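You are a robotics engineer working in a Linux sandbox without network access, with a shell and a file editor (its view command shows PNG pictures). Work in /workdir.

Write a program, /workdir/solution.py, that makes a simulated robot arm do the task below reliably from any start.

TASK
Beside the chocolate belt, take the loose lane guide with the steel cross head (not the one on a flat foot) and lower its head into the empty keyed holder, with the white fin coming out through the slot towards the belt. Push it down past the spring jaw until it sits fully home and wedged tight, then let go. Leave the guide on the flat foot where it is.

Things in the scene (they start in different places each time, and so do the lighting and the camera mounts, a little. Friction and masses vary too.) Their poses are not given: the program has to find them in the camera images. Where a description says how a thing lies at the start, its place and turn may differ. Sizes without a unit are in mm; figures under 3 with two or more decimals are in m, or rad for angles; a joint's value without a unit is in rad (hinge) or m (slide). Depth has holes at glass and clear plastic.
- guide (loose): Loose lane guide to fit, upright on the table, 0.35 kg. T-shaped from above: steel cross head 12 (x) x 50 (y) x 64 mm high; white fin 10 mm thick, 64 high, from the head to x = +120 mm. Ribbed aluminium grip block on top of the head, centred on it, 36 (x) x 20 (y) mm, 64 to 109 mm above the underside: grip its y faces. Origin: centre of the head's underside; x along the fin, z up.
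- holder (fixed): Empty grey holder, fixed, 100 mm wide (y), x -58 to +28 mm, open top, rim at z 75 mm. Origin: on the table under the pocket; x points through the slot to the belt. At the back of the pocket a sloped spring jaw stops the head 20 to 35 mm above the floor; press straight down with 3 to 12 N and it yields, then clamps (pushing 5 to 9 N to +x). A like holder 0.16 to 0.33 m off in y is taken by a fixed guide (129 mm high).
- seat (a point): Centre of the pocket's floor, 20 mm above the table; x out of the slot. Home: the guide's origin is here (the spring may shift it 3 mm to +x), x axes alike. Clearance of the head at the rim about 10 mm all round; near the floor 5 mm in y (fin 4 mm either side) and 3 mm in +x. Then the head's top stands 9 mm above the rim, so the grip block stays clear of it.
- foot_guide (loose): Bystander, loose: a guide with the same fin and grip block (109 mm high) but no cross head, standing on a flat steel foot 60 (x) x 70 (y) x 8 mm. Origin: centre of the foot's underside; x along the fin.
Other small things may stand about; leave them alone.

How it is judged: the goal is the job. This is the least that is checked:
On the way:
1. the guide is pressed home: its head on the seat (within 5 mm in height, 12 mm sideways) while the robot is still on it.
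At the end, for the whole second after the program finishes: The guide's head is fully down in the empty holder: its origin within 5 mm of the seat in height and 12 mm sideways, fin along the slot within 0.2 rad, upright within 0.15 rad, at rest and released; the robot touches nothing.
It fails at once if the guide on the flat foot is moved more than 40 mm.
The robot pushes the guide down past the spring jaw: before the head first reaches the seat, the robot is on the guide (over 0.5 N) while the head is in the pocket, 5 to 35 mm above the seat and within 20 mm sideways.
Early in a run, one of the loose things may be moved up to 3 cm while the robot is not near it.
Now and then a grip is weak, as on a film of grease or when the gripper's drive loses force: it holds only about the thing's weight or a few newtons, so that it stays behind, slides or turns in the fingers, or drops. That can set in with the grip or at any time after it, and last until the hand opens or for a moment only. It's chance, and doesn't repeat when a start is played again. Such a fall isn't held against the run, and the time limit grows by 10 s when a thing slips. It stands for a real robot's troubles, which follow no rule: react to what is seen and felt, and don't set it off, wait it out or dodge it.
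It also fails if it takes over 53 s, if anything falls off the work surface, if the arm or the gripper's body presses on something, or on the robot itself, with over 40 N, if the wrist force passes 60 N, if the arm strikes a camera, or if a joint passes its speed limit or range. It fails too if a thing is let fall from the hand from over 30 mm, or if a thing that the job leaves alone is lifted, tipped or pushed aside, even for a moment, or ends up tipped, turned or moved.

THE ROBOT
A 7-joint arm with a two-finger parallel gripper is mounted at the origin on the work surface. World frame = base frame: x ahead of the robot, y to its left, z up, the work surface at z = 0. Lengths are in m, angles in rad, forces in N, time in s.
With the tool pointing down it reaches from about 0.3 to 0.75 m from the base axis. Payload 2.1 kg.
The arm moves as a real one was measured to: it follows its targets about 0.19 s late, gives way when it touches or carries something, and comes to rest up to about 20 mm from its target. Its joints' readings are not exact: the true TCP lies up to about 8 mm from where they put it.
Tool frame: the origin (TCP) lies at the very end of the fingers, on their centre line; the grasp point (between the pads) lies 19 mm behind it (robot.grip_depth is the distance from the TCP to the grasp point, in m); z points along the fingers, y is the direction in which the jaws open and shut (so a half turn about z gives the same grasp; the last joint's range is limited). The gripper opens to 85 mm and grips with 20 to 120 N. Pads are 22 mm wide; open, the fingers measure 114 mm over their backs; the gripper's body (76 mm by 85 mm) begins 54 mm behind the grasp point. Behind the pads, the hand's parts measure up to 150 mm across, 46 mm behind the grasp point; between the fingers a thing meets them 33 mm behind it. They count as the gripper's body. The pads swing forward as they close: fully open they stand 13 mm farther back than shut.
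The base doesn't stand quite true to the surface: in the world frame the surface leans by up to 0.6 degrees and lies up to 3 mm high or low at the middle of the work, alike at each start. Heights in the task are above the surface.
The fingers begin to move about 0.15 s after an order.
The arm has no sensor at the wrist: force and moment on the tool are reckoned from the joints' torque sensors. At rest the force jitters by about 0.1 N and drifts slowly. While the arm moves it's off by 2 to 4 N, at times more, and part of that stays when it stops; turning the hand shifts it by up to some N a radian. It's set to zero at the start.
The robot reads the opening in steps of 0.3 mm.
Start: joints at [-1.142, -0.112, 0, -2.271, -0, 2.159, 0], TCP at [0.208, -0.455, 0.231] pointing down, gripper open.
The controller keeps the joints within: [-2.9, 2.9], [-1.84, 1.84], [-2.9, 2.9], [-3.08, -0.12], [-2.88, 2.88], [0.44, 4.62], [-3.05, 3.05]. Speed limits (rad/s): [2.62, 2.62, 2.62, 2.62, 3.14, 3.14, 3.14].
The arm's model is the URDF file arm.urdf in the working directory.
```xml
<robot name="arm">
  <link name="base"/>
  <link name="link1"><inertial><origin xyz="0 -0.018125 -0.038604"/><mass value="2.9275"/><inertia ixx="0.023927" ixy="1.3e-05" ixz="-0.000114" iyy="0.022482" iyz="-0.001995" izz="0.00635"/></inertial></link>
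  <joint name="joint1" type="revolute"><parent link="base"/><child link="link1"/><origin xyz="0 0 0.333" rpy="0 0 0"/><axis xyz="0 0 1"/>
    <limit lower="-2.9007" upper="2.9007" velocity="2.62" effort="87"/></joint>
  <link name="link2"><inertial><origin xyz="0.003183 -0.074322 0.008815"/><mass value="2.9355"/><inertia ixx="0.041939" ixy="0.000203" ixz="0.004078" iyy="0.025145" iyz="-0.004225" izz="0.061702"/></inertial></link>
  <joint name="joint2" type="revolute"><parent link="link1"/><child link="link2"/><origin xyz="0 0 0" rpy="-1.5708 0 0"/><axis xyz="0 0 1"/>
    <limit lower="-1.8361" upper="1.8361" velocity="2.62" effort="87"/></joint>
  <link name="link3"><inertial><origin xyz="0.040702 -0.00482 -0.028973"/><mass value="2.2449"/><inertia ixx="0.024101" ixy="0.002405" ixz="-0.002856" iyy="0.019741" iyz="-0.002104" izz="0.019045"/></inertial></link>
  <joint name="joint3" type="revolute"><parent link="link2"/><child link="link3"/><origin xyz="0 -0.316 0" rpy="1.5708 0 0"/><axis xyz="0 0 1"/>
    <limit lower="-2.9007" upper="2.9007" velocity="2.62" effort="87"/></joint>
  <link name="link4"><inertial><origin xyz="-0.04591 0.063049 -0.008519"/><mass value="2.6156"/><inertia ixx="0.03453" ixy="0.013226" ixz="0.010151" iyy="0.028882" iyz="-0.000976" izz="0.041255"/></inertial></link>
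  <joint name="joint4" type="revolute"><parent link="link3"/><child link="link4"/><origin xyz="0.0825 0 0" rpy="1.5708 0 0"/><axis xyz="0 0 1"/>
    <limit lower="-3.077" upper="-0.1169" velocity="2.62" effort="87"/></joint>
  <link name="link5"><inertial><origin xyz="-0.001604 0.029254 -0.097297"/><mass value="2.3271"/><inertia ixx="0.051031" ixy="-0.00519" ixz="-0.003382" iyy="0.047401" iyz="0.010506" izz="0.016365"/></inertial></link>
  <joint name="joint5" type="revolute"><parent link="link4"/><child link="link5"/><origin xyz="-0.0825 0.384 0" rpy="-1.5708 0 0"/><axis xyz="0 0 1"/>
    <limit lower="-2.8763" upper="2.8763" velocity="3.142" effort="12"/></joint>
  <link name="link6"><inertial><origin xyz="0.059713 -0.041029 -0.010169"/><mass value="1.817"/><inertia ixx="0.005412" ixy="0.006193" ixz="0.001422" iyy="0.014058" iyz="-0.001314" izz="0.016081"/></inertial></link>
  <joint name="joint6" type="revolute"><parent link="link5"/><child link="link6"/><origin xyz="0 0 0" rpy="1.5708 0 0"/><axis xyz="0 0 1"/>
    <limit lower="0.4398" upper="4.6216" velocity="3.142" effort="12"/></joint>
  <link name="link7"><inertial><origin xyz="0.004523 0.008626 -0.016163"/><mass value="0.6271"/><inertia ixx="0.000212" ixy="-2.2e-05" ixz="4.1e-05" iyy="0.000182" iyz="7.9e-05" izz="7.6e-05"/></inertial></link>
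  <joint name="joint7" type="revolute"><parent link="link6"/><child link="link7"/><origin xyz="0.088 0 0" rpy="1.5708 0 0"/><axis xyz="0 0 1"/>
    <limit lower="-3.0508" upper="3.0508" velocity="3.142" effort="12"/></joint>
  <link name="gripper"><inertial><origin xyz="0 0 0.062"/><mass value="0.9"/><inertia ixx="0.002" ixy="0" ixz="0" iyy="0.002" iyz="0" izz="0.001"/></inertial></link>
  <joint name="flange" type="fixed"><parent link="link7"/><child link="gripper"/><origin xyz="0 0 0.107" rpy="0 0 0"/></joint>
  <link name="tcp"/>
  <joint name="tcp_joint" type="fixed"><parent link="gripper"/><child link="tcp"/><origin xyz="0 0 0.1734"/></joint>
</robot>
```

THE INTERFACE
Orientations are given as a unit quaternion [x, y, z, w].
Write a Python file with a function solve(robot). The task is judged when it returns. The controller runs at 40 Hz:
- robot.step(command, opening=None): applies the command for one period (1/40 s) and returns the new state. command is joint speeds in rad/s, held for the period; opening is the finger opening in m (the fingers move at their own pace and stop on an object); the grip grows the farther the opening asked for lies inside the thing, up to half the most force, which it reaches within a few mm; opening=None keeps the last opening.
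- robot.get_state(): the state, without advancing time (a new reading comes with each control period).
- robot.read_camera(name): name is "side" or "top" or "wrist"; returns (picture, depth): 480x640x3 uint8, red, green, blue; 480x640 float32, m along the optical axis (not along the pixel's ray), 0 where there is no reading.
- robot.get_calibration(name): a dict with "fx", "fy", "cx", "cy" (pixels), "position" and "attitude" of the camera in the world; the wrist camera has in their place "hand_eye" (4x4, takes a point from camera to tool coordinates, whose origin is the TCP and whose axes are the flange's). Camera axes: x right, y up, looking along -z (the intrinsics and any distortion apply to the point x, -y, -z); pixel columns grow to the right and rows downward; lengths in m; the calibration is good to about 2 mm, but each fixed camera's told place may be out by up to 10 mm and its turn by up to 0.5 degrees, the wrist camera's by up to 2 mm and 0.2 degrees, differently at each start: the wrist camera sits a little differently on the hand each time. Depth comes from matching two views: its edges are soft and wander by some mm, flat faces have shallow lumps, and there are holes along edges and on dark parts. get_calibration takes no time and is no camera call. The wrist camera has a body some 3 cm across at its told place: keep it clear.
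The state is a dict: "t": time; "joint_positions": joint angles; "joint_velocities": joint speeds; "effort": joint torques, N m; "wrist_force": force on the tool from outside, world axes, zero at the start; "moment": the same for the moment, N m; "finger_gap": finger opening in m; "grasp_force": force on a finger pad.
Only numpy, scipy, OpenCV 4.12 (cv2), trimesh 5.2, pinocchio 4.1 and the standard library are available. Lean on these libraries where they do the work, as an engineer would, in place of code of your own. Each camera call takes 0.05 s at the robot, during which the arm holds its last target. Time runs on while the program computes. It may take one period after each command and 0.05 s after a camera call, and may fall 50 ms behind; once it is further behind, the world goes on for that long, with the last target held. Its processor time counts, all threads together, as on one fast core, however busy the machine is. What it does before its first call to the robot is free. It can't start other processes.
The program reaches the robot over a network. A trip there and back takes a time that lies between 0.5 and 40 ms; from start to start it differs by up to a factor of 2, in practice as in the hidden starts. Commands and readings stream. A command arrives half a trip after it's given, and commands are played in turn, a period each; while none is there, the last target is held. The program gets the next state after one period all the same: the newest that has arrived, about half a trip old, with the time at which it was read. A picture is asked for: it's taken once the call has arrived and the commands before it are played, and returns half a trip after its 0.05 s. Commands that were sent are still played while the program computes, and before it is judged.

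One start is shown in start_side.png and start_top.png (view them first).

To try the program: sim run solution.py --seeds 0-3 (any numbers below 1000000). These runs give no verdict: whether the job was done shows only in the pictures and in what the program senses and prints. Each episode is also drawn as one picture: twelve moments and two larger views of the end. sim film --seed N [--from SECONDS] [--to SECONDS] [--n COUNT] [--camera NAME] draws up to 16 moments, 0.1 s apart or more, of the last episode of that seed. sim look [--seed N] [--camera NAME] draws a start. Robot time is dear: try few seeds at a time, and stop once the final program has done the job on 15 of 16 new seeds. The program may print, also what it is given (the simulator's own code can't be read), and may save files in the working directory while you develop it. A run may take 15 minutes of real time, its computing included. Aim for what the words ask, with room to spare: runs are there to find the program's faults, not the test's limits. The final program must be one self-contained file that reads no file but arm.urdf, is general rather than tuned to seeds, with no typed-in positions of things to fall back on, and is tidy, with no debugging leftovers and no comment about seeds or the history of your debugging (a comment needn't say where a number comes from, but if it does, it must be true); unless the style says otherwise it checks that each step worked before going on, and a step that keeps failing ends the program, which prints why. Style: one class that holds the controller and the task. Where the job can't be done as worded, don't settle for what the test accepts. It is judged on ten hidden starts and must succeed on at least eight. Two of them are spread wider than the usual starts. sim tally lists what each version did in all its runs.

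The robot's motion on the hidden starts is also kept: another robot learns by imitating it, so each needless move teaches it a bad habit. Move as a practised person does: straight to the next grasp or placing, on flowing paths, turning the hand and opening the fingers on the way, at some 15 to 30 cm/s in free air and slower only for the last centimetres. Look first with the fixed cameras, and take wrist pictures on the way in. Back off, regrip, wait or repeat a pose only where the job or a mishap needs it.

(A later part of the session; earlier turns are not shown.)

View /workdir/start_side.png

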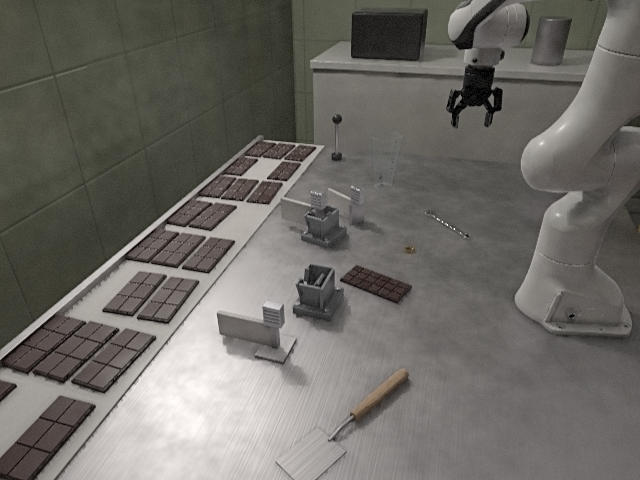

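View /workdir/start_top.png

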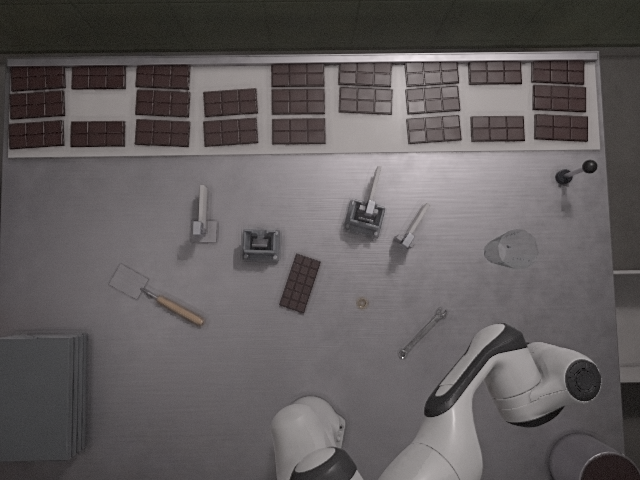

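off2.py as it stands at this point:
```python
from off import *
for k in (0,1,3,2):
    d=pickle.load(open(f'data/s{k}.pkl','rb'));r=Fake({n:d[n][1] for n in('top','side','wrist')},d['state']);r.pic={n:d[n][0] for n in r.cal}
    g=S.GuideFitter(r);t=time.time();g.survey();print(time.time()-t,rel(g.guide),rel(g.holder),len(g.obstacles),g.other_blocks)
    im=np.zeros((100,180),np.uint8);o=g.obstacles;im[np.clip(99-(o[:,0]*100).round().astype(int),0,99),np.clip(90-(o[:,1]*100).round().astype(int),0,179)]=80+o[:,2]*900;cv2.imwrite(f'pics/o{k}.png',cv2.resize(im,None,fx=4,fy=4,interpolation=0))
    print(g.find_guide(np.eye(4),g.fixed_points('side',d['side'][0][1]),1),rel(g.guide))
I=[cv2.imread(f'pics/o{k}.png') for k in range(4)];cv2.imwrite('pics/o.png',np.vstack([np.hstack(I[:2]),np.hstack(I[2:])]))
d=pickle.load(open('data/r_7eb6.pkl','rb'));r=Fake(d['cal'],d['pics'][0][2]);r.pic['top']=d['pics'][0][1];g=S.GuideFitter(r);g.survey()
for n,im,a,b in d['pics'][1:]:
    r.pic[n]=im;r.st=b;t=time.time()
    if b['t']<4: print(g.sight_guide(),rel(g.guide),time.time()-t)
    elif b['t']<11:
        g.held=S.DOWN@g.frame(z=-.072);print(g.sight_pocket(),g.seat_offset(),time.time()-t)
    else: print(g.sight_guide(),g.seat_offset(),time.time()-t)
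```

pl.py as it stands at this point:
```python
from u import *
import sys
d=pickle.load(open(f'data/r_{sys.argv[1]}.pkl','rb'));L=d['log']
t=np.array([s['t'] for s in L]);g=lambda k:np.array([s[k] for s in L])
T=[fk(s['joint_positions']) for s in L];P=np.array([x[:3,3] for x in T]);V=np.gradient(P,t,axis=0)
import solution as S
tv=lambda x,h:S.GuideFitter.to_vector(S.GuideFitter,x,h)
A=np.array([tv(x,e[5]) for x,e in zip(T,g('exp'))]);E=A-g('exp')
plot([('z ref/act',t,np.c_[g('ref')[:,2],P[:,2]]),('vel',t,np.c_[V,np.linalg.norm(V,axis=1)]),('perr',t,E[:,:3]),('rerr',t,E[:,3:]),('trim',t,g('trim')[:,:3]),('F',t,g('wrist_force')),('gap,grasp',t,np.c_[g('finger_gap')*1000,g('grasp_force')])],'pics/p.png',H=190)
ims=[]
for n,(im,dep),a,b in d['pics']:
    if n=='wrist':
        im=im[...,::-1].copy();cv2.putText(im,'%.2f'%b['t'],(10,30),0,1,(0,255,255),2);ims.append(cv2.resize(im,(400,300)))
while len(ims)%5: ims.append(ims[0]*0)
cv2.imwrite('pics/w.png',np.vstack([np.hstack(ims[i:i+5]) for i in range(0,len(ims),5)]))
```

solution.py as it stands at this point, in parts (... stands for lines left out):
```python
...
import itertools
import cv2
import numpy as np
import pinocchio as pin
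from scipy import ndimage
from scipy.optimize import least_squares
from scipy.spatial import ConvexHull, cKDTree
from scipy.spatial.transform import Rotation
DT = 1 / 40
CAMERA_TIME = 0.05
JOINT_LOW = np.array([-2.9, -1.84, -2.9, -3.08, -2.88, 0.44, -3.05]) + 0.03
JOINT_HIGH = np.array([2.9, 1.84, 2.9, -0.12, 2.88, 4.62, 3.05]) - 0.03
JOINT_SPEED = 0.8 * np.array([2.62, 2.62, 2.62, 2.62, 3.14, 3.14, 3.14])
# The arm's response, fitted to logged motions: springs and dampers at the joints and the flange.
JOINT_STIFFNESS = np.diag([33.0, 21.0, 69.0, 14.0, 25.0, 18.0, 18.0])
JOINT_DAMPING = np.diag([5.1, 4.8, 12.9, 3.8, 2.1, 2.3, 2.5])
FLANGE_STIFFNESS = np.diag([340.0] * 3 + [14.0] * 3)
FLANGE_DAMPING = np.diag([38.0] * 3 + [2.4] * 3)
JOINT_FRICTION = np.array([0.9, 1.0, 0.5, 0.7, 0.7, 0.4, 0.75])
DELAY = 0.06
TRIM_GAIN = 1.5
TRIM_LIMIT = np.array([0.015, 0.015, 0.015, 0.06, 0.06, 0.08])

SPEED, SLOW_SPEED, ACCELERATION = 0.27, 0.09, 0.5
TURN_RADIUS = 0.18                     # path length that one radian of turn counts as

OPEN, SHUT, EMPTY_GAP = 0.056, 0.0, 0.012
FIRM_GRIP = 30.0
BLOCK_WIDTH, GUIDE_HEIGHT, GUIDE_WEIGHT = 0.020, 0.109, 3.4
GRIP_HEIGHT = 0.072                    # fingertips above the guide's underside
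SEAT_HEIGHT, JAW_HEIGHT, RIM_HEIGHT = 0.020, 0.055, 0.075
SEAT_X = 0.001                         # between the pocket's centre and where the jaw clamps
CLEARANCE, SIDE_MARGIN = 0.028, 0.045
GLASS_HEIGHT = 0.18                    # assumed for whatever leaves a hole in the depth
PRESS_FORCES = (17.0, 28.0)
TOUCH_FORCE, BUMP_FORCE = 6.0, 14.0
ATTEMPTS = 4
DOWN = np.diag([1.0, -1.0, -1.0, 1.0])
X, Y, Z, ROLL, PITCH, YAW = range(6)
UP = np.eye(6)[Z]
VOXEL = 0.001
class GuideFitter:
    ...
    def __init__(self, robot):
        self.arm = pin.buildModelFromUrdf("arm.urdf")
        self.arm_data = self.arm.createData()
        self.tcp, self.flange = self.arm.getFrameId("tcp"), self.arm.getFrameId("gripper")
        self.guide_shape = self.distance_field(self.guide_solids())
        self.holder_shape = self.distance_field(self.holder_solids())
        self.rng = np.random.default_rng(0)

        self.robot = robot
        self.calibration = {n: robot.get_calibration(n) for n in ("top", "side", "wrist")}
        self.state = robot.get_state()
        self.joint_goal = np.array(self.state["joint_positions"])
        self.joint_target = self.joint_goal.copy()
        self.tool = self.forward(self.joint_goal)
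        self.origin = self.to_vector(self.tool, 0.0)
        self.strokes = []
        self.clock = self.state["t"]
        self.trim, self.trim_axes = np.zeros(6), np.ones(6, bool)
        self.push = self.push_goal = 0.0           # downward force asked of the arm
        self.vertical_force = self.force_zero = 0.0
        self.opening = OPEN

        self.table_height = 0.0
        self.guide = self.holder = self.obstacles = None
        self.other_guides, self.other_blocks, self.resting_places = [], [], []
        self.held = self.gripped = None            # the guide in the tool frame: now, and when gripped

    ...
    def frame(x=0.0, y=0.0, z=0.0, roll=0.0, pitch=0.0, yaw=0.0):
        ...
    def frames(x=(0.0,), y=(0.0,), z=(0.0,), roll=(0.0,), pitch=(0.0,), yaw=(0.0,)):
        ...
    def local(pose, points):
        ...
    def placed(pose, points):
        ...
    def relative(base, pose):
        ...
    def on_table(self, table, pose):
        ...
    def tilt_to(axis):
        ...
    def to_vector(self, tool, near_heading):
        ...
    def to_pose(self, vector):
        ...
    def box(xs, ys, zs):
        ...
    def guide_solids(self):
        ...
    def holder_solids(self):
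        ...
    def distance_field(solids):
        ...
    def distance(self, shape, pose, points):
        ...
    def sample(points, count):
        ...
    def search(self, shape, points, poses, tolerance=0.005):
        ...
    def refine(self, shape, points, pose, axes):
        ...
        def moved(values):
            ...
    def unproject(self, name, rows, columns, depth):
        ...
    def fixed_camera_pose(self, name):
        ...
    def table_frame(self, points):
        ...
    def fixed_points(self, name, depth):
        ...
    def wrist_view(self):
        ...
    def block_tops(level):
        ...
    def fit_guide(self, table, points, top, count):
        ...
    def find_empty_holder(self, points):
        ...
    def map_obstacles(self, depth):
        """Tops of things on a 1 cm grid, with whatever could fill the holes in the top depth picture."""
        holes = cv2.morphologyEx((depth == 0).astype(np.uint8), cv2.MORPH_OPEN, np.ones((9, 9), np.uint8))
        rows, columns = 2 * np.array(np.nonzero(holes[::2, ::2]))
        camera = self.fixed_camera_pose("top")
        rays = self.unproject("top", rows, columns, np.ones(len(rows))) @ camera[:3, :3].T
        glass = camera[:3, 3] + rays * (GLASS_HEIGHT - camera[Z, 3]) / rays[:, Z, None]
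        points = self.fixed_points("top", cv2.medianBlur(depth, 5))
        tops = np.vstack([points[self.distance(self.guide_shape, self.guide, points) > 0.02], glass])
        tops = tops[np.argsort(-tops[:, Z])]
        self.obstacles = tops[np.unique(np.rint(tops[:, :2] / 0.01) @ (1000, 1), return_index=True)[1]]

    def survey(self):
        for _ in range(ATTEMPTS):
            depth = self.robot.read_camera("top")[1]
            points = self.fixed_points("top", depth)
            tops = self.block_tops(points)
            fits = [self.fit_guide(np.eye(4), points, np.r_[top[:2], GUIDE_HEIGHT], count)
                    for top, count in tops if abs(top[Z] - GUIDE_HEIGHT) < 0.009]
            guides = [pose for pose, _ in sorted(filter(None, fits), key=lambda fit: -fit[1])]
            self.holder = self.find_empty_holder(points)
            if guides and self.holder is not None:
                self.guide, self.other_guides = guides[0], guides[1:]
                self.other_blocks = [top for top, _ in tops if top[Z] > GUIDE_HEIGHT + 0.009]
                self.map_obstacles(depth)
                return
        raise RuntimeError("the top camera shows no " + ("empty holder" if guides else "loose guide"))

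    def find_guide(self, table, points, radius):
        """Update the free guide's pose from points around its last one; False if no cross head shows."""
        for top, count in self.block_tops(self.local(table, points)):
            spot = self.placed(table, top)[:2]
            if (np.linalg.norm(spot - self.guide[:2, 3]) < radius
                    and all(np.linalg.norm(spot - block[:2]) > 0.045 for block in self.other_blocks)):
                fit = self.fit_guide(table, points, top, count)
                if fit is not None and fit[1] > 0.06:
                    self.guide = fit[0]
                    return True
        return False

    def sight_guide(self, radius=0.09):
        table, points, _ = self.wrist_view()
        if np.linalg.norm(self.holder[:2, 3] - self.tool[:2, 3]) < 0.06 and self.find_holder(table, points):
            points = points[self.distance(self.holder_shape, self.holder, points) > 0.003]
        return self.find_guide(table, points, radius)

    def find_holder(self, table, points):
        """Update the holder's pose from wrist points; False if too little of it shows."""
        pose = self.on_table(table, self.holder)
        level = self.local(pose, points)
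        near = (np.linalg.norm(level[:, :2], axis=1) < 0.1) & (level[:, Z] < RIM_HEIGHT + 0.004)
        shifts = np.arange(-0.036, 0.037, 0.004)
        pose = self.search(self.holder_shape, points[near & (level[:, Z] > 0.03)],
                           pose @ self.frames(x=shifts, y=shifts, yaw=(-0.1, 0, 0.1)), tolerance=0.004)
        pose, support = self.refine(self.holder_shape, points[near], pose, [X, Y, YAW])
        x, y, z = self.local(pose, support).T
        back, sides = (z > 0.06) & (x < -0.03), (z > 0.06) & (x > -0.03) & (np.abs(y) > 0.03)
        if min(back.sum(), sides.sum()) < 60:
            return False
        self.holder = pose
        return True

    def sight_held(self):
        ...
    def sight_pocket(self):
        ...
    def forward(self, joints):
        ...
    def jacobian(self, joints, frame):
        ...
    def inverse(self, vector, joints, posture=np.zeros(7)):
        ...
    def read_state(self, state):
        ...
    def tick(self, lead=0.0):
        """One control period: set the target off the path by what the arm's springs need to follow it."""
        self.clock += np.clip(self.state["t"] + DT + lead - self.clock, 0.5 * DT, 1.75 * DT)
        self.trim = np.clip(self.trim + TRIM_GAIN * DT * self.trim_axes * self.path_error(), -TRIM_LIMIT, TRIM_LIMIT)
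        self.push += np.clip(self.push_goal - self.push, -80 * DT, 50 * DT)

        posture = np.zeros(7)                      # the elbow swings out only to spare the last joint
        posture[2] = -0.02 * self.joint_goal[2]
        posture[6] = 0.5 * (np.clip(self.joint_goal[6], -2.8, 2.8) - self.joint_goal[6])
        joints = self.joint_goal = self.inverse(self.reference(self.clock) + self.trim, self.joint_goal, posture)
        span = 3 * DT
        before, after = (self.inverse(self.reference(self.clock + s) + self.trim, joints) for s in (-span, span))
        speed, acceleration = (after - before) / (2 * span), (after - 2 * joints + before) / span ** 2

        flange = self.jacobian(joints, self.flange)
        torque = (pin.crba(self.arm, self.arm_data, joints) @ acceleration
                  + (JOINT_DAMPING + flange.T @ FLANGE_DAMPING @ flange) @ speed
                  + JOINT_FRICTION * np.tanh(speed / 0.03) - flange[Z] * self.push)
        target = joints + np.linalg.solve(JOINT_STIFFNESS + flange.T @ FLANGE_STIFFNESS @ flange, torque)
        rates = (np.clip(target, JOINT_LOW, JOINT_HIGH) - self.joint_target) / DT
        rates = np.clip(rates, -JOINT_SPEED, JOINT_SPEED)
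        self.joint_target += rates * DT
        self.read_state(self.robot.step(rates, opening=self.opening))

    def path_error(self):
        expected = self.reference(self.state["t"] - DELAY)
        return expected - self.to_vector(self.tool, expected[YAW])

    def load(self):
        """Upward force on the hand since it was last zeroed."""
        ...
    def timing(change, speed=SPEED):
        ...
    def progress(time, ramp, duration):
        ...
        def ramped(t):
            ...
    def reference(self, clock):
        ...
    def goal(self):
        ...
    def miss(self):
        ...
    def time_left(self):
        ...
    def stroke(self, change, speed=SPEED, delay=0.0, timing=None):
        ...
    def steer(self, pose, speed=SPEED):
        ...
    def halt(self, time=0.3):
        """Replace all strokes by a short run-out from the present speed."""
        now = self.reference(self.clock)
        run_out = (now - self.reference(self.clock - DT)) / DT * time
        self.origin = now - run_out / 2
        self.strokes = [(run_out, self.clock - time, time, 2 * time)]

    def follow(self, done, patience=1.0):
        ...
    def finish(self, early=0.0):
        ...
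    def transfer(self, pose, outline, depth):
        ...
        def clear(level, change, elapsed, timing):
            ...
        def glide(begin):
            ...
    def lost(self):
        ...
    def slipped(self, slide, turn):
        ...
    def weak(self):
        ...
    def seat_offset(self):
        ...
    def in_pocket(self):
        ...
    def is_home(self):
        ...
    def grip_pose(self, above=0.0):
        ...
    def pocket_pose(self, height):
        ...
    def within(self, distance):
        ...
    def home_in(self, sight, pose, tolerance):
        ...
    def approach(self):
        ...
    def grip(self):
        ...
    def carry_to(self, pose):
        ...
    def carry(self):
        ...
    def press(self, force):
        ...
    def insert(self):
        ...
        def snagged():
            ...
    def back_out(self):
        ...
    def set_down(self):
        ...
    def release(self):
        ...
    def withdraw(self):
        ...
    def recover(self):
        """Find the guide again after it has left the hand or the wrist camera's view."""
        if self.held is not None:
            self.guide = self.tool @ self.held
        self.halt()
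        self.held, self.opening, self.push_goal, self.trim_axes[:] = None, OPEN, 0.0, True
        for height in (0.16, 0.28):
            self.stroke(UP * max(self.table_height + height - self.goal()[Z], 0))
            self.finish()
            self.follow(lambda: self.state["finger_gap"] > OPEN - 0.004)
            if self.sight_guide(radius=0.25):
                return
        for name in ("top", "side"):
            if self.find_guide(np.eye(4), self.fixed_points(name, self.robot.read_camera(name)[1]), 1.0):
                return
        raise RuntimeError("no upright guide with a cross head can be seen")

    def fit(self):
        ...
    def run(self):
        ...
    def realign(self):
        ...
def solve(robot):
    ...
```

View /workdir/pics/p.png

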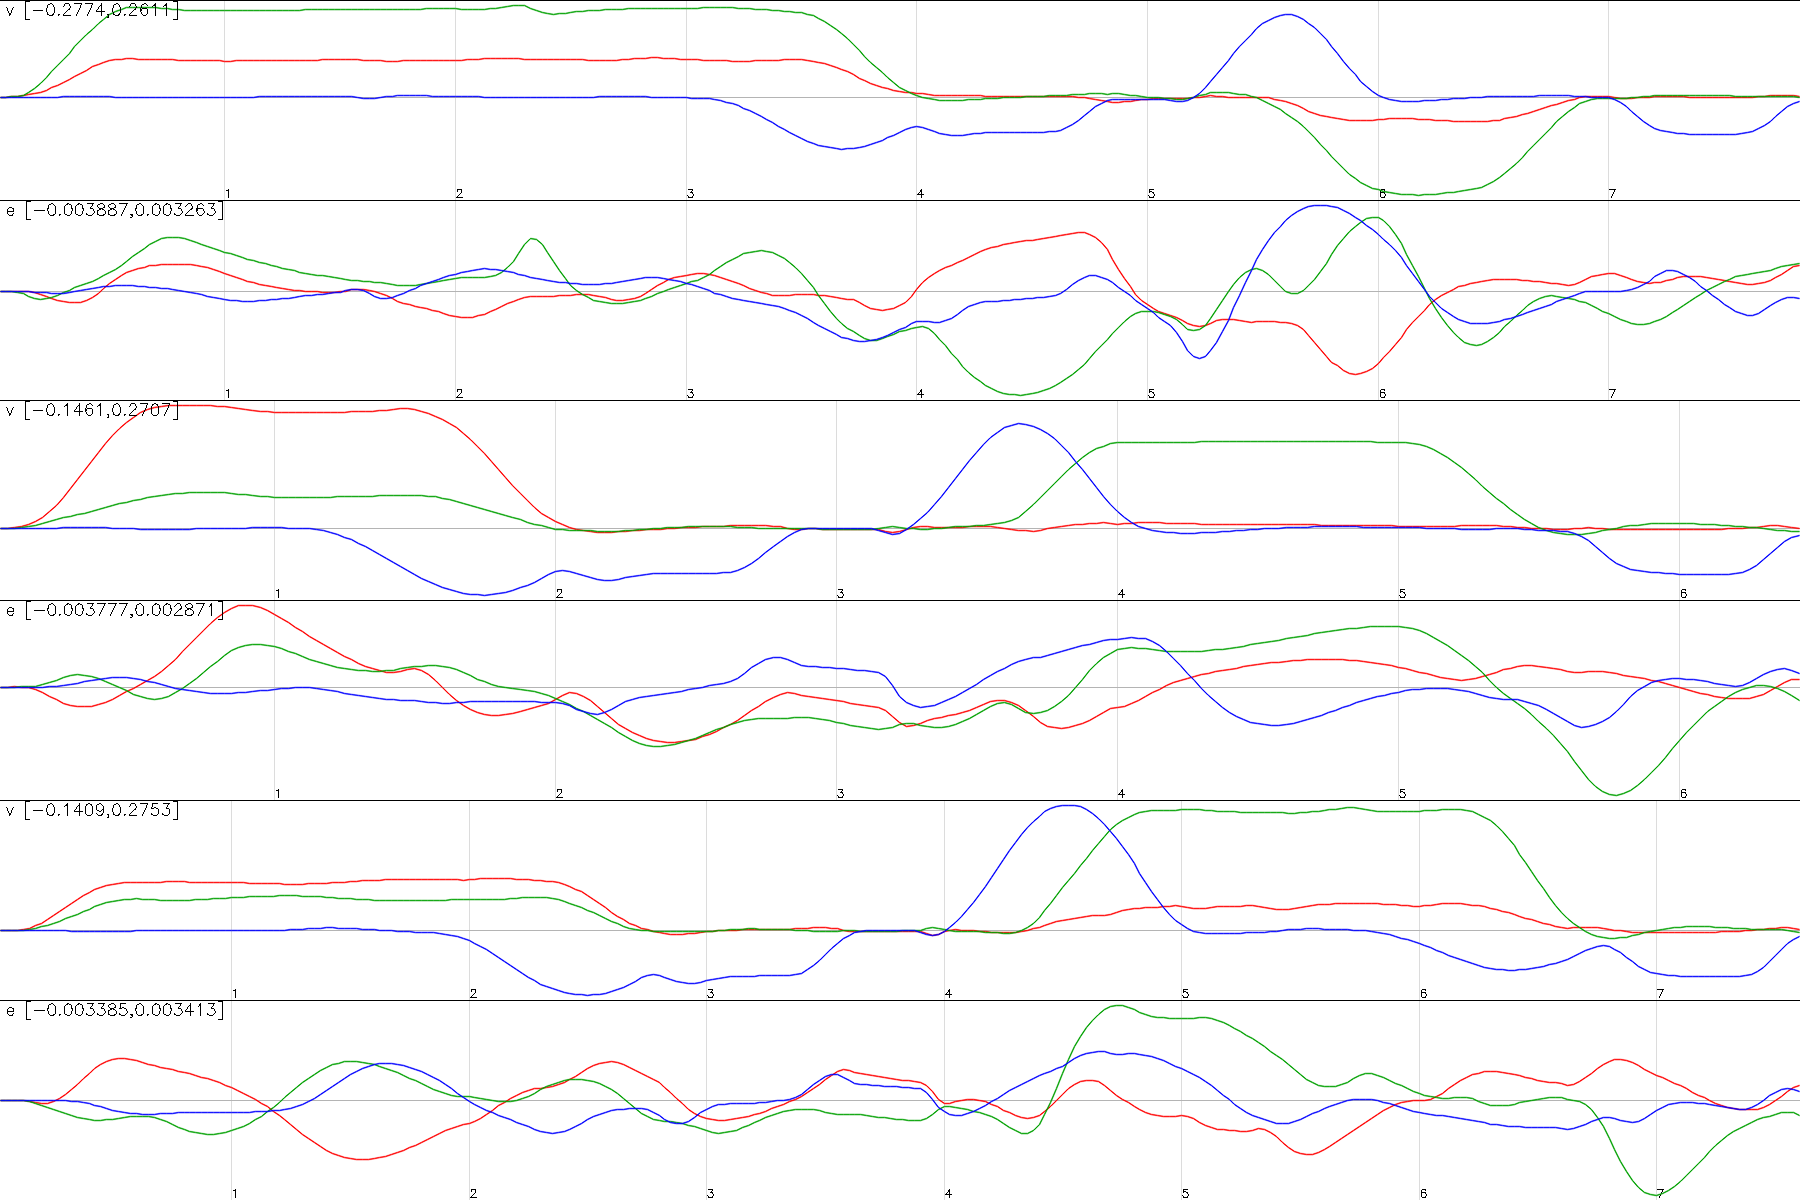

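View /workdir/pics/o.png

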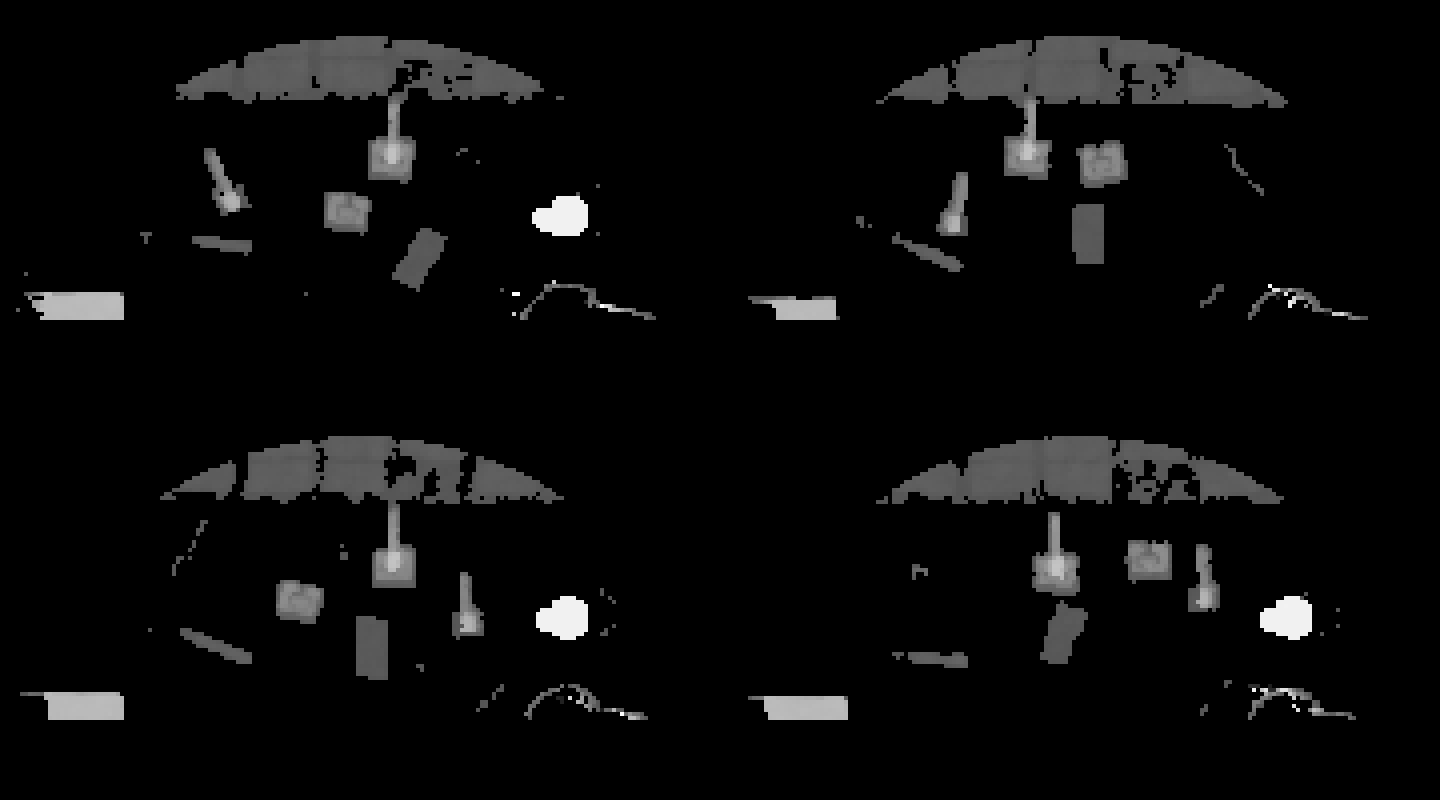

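```bash
cd /workdir; python3 - <<'E'
s=open('solution.py').read()
def rep(a,b):
    global s
    assert s.count(a)==1,a
    s=s.replace(a,b)
rep('''        points = self.fixed_points("top", cv2.medianBlur(depth, 5))
        tops = np.vstack([points[self.distance(self.guide_shape, self.guide, points) > 0.02], glass])
''','''        smooth = cv2.medianBlur(depth, 5)
        arm_or_hole = (smooth < np.median(smooth) - 0.3).astype(np.uint8)
        smooth[cv2.dilate(arm_or_hole, np.ones((9, 9), np.uint8)) > 0] = 0
        points = self.fixed_points("top", smooth)
        from_guide = self.distance(self.guide_shape, self.guide, points * (1, 1, 0) + (0, 0, 0.03))
        tops = np.vstack([points[from_guide > 0.023], glass])
''')
rep("self.guide, self.other_guides = guides[0], guides[1:]","self.guide = guides[0]")
rep("self.other_guides, self.other_blocks, self.resting_places = [], [], []","self.fixed_blocks, self.resting_places = [], []")
s=s.replace('other_blocks','fixed_blocks')
a=s.index("        for top, count in self.block_tops(self.local(table, points)):");b=s.index("    def sight_guide")
s=s[:a]+'''        fits = []
        for top, count in self.block_tops(self.local(table, points)):
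            spot = self.placed(table, top)[:2]
            if (np.linalg.norm(spot - self.guide[:2, 3]) < radius
                    and all(np.linalg.norm(spot - block[:2]) > 0.045 for block in self.fixed_blocks)):
                fits.append(self.fit_guide(table, points, top, count))
        pose, head = max(filter(None, fits), key=lambda fit: fit[1], default=(None, 0.0))
        if head > 0.06:
            self.guide = pose
        return head > 0.06

'''+s[b:]
rep('for name in ("top", "side"):\n            if self.find','for name in ("side", "top"):\n            if self.find')
rep('''        self.trim = np.clip(self.trim + TRIM_GAIN * DT * self.trim_axes * self.path_error(), -TRIM_LIMIT, TRIM_LIMIT)
''','''        gain = TRIM_GAIN * self.trim_axes * np.exp(-np.linalg.norm(self.path_speed()[:3]) / 0.15)
        self.trim = np.clip(self.trim + gain * DT * self.path_error(), -TRIM_LIMIT, TRIM_LIMIT)
''')
rep("TRIM_GAIN = 1.5\n","TRIM_GAIN = 2.0                        # at rest; less at speed, where timing errors dominate\n")
rep('''    def path_error(self):''','''    def path_speed(self):
        return (self.reference(self.clock) - self.reference(self.clock - DT)) / DT

    def path_error(self):''')
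rep('''        now = self.reference(self.clock)
        run_out = (now - self.reference(self.clock - DT)) / DT * time
        self.origin = now - run_out / 2
''','''        run_out = self.path_speed() * time
        self.origin = self.reference(self.clock) - run_out / 2
''')
rep("yaw=(-0.1, 0, 0.1)), tol","yaw=(-0.16, -0.08, 0, 0.08, 0.16)),\n                           tol")
open('solution.py','w').write(s)
E
sed -i 's/other_blocks/fixed_blocks/' off2.py; OMP_NUM_THREADS=1 python3 off2.py | tail -3;  OMP_NUM_THREADS=1 python3 tune.py; cat solution.py harness.py > dev.py; sim run dev.py --seeds 0-2
```

```text
True [-0.0003  0.0012  0.0841 -0.0155 -0.0083  0.0168] 0.029419660568237305
True [ 0.002   0.0007 -0.     -0.002  -0.0011  0.0057] 0.029362916946411133
True [ 0.0019 -0.0002 -0.     -0.0051  0.0018  0.0084] 0.05695986747741699
0.04 0 [2.1303 3.9953 1.8855 1.7925] [0.4383 0.1637] 0.015848813902423778 8.09 6.6
0.04 1.5 [2.7994 3.5494 1.7822 1.1769] [0.8617 0.6757] 0.024097162647272796 8.18 7.5
0.06 0 [2.1303 3.9953 1.8855 1.7925] [0.4383 0.1637] 0.015848813902423778 8.09 4.5
0.06 1.5 [3.121  3.6229 3.0407 1.7437] [0.939  0.5169] 0.01404722679124415 8.13 4.1
0.08 0 [2.1303 3.9953 1.8855 1.7925] [0.4383 0.1637] 0.015848813902423778 8.09 9.5
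0.08 1.5 [5.2218 4.5671 4.3896 2.4716] [2.1491 1.2819] 0.02604670257318986 8.1 8.6
seed 0: ran (10.73 s, 0.15 s of it while the program computed)
  peaks (forces smoothed over 0.04 s; joint_speed as a share of its limit): {'wrist_N': 18.73, 'joint_speed': 0.38}
  printed:
    0.00 survey False 84ms (array([ 0.5663,  0.4229,  0.    ,  0.    ,  0.    , -0.4385]), array([ 0.5047,  0.1539,  0.    ,  0.    ,  0.    , -0.1845]))
    3.57 sight_guide True 22ms (array([ 0.5715,  0.4028,  0.0048,  0.0003, -0.0207, -0.4091]), array([ 0.0266,  0.0673, -0.0669, -0.0108,  0.0017,  0.061 ]))
    3.81 sight_guide True 24ms (array([ 0.5718,  0.4031,  0.0054,  0.0012, -0.0213, -0.4062]), array([ 0.0063,  0.003 , -0.0327, -0.009 , -0.0121,  0.0449]))
    4.36 sight_guide True 29ms (array([ 0.5708,  0.4047,  0.0044,  0.0018, -0.0216, -0.4079]), array([-0.0003, -0.0008, -0.0267,  0.0012,  0.0028,  0.0001]))
    4.56 approach True 350ms (0.0559, 0.0)
    4.98 grip True 30ms (0.0195, 53.5)
    5.47 sight_held True 20ms [-0.0016  0.      0.0683  0.     -0.0023  0.    ]
    5.92 sight_held True 22ms [-0.0017  0.      0.0682  0.     -0.0026  0.    ]
    6.39 sight_held True 32ms [-0.0016  0.      0.0682  0.     -0.0025  0.    ]
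    6.39 find_holder True 19ms (array([ 0.511 ,  0.1516,  0.0055, -0.0074, -0.0197, -0.1806]), array([-0.0161, -0.061 , -0.0013, -0.001 ,  0.004 ,  0.051 ]))
    6.66 sight_held True 20ms [-0.0017  0.      0.0682  0.     -0.0034  0.    ]
    6.66 find_holder True 20ms (array([ 0.5099,  0.1524,  0.005 , -0.0082, -0.0194, -0.1775]), array([ 0.0011, -0.0067, -0.0018, -0.0095, -0.0133,  0.0021]))
    6.66 carry True 243ms (0.0195, 58.6)
    8.16 press False 41ms (np.float64(23.0), np.float64(10.3), array([ 0.0005,  0.001 ,  0.0007, -0.0005, -0.0052,  0.0041]))
    8.28 sight_held True 27ms [-0.0017  0.      0.0682  0.     -0.0033  0.    ]
    8.28 find_holder True 24ms (array([ 0.508 ,  0.1537,  0.0044, -0.0072, -0.0162, -0.1753]), array([ 0.0005,  0.0009,  0.0006,  0.    , -0.0049,  0.0037]))
    8.28 is_home True 0ms [ 0.0023 -0.002  -0.0001 -0.0017  0.0017 -0.006 ]
    8.28 insert True 191ms (0.0195, 61.5)
    8.58 release False 27ms (0.0377, 0.0)
    9.30 find_holder True 20ms (array([ 0.5071,  0.1529,  0.0044, -0.0092, -0.0179, -0.145 ]), array([-0.0003, -0.0003,  0.0002,  0.0028,  0.0026,  0.0083]))
    9.30 sight_guide True 75ms (array([ 0.5109,  0.1523,  0.0244, -0.0098, -0.0159, -0.1829]), array([-0.0003, -0.0003,  0.0002,  0.0028,  0.0026,  0.0083]))
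    9.42 is_home True 0ms [ 0.0042 -0.0003 -0.0001 -0.0014  0.0023 -0.0379]
    The guide is home and released.
    log c7c0
seed 1: ran (9.44 s, 0.16 s of it while the program computed)
  peaks (forces smoothed over 0.04 s; joint_speed as a share of its limit): {'wrist_N': 23.79, 'joint_speed': 0.53}
  printed:
    0.00 survey False 98ms (array([ 0.5884, -0.3367,  0.    ,  0.    ,  0.    , -2.3395]), array([ 0.5948, -0.0484,  0.    ,  0.    , -0.    ,  0.1598]))
    1.52 sight_guide True 22ms (array([ 0.593 , -0.3556,  0.0065,  0.0172, -0.0118, -2.2982]), array([ 0.0715,  0.0239, -0.0666,  0.0015,  0.0049, -0.222 ]))
    1.88 sight_guide True 25ms (array([ 0.5925, -0.3567,  0.0075,  0.0185, -0.011 , -2.2877]), array([ 0.0045, -0.0029, -0.0232, -0.0038, -0.0033,  0.0136]))
    2.42 sight_guide True 25ms (array([ 0.5938, -0.3557,  0.0074,  0.0187, -0.0101, -2.2927]), array([-0.0015, -0.001 , -0.026 , -0.0018,  0.0006,  0.0124]))
    2.60 approach True 213ms (0.0559, 0.0)
    3.05 grip True 33ms (0.0195, 58.7)
    3.56 sight_held True 19ms [ 0.      0.      0.0696 -0.     -0.0036  0.    ]
    4.01 sight_held True 18ms [ 0.     -0.      0.0696 -0.     -0.0033  0.    ]
    4.46 sight_held True 17ms [-0.0001 -0.      0.0695 -0.     -0.0029  0.    ]
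    5.01 sight_held True 21ms [-0.0001 -0.      0.0696 -0.     -0.0034  0.    ]
    5.01 find_holder True 28ms (array([ 0.6029, -0.0677,  0.0048, -0.02  , -0.009 ,  0.1942]), array([ 0.0005,  0.075 , -0.0012,  0.0022,  0.0002,  0.6022]))
    5.37 sight_held True 19ms [-0.0001 -0.      0.0696 -0.     -0.004   0.    ]
    5.37 find_holder True 20ms (array([ 0.6051, -0.0666,  0.0056, -0.02  , -0.0107,  0.203 ]), array([ 0.002 ,  0.009 , -0.0027, -0.0066, -0.0033,  0.1084]))
    5.37 carry True 294ms (0.0195, 58.7)
    6.84 press False 40ms (np.float64(21.3), np.float64(16.4), array([-0.0011, -0.0008,  0.0004,  0.0015,  0.0002,  0.0088]))
    6.97 sight_held True 21ms [-0.0003 -0.      0.0695 -0.     -0.0058  0.    ]
    6.97 find_holder True 28ms (array([ 0.6044, -0.0646,  0.0053, -0.0167, -0.0096,  0.1918]), array([-0.001 , -0.0009,  0.0005,  0.0025, -0.0002,  0.0102]))
    6.97 is_home True 0ms [ 0.0023 -0.0015 -0.0001 -0.0053  0.0009  0.0016]
    6.97 insert True 187ms (0.0195, 62.5)
    7.27 release False 27ms (0.0365, 0.0)
    7.99 find_holder True 20ms (array([ 0.6048, -0.0659,  0.0053, -0.0185, -0.0107,  0.1995]), array([-0.0012,  0.    , -0.0013, -0.0047,  0.005 ,  0.0021]))
    7.99 sight_guide True 85ms (array([ 0.6075, -0.0676,  0.0252, -0.0214, -0.0099,  0.2021]), array([-0.0012,  0.    , -0.0013, -0.0047,  0.005 ,  0.0021]))
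    8.12 is_home True 0ms [ 0.0025 -0.0026 -0.0001 -0.0029  0.0007  0.0026]
    The guide is home and released.
    log 7eb6
seed 2: ran (9.37 s, 0.15 s of it while the program computed)
  peaks (forces smoothed over 0.04 s; joint_speed as a share of its limit): {'wrist_N': 24.78, 'joint_speed': 0.53}
  printed:
    0.00 survey False 89ms (array([ 0.5815, -0.2435,  0.    ,  0.    ,  0.    , -2.4679]), array([ 0.4759,  0.0356,  0.    ,  0.    ,  0.    , -0.1206]))
    1.63 sight_guide True 21ms (array([ 0.5916, -0.2446,  0.0058,  0.021 , -0.0063, -2.4444]), array([ 0.0658,  0.0385, -0.0647, -0.0007,  0.003 , -0.2292]))
    2.00 sight_guide True 30ms (array([ 0.5923, -0.2455,  0.0066,  0.0225, -0.0048, -2.4427]), array([ 0.0043,  0.0012, -0.0207, -0.005 , -0.0047,  0.0093]))
    2.54 sight_guide True 22ms (array([ 0.593 , -0.2436,  0.0066,  0.0224, -0.0032, -2.4399]), array([-0.0004, -0.001 , -0.0276,  0.0018, -0.0008,  0.0151]))
    2.72 approach True 229ms (0.0559, 0.0)
    3.14 grip True 29ms (0.0195, 52.1)
    3.63 sight_held True 25ms [-0.0001  0.      0.0707  0.     -0.0054  0.    ]
    4.08 sight_held True 21ms [-0.0002 -0.      0.0706  0.     -0.0056  0.    ]
    4.53 sight_held True 24ms [-0.0002  0.      0.0707  0.     -0.0052  0.    ]
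    4.92 sight_held True 18ms [-0.0002 -0.      0.0706  0.     -0.0044  0.    ]
    4.92 find_holder True 18ms (array([ 0.4777,  0.0246,  0.0038, -0.0118, -0.0159, -0.1578]), array([-0.0292,  0.0709, -0.0527,  0.0033,  0.0005,  0.5861]))
    5.28 sight_held True 21ms [-0.0001 -0.      0.0706  0.     -0.0034  0.    ]
    5.28 find_holder True 18ms (array([ 0.4787,  0.0271,  0.0045, -0.01  , -0.0151, -0.1541]), array([-0.0043,  0.0072, -0.0344, -0.0064, -0.0014,  0.0725]))
    5.28 carry True 297ms (0.0195, 59.1)
    6.81 press False 48ms (np.float64(19.7), np.float64(18.0), array([ 0.0003,  0.0006,  0.0009, -0.0014, -0.0009, -0.0054]))
    6.92 sight_held True 24ms [-0.0003 -0.      0.0705  0.     -0.0057  0.    ]
    6.92 find_holder True 20ms (array([ 0.4779,  0.0304,  0.0039, -0.0064, -0.0136, -0.147 ]), array([ 0.0004,  0.0006,  0.0009, -0.0009, -0.001 , -0.0056]))
    6.92 is_home True 0ms [ 0.0018 -0.0037 -0.0003 -0.0028  0.002  -0.0016]
    6.92 insert True 195ms (0.0195, 62.9)
    7.22 release False 31ms (0.0377, 0.0)
    7.94 find_holder True 20ms (array([ 0.4781,  0.0291,  0.0042, -0.0077, -0.015 , -0.1514]), array([-0.0013, -0.0012, -0.0017, -0.    ,  0.0049,  0.009 ]))
    7.94 sight_guide True 85ms (array([ 0.48  ,  0.0253,  0.0239, -0.0085, -0.0158, -0.1494]), array([-0.0013, -0.0012, -0.0017, -0.    ,  0.0049,  0.009 ]))
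    8.06 is_home True 0ms [ 0.0027 -0.0036 -0.0003 -0.0008 -0.0009  0.002 ]
    The guide is home and released.
    log c64f
seed 0 drawn, picture: /workdir/pics/film_10_0.png
seed 1 drawn, picture: /workdir/pics/film_10_1.png
seed 2 drawn, picture: /workdir/pics/film_10_2.png
3 run
```

```bash
cd /workdir; python3 pl.py c64f
```

View /workdir/pics/p.png

View /workdir/pics/film_10_2.png

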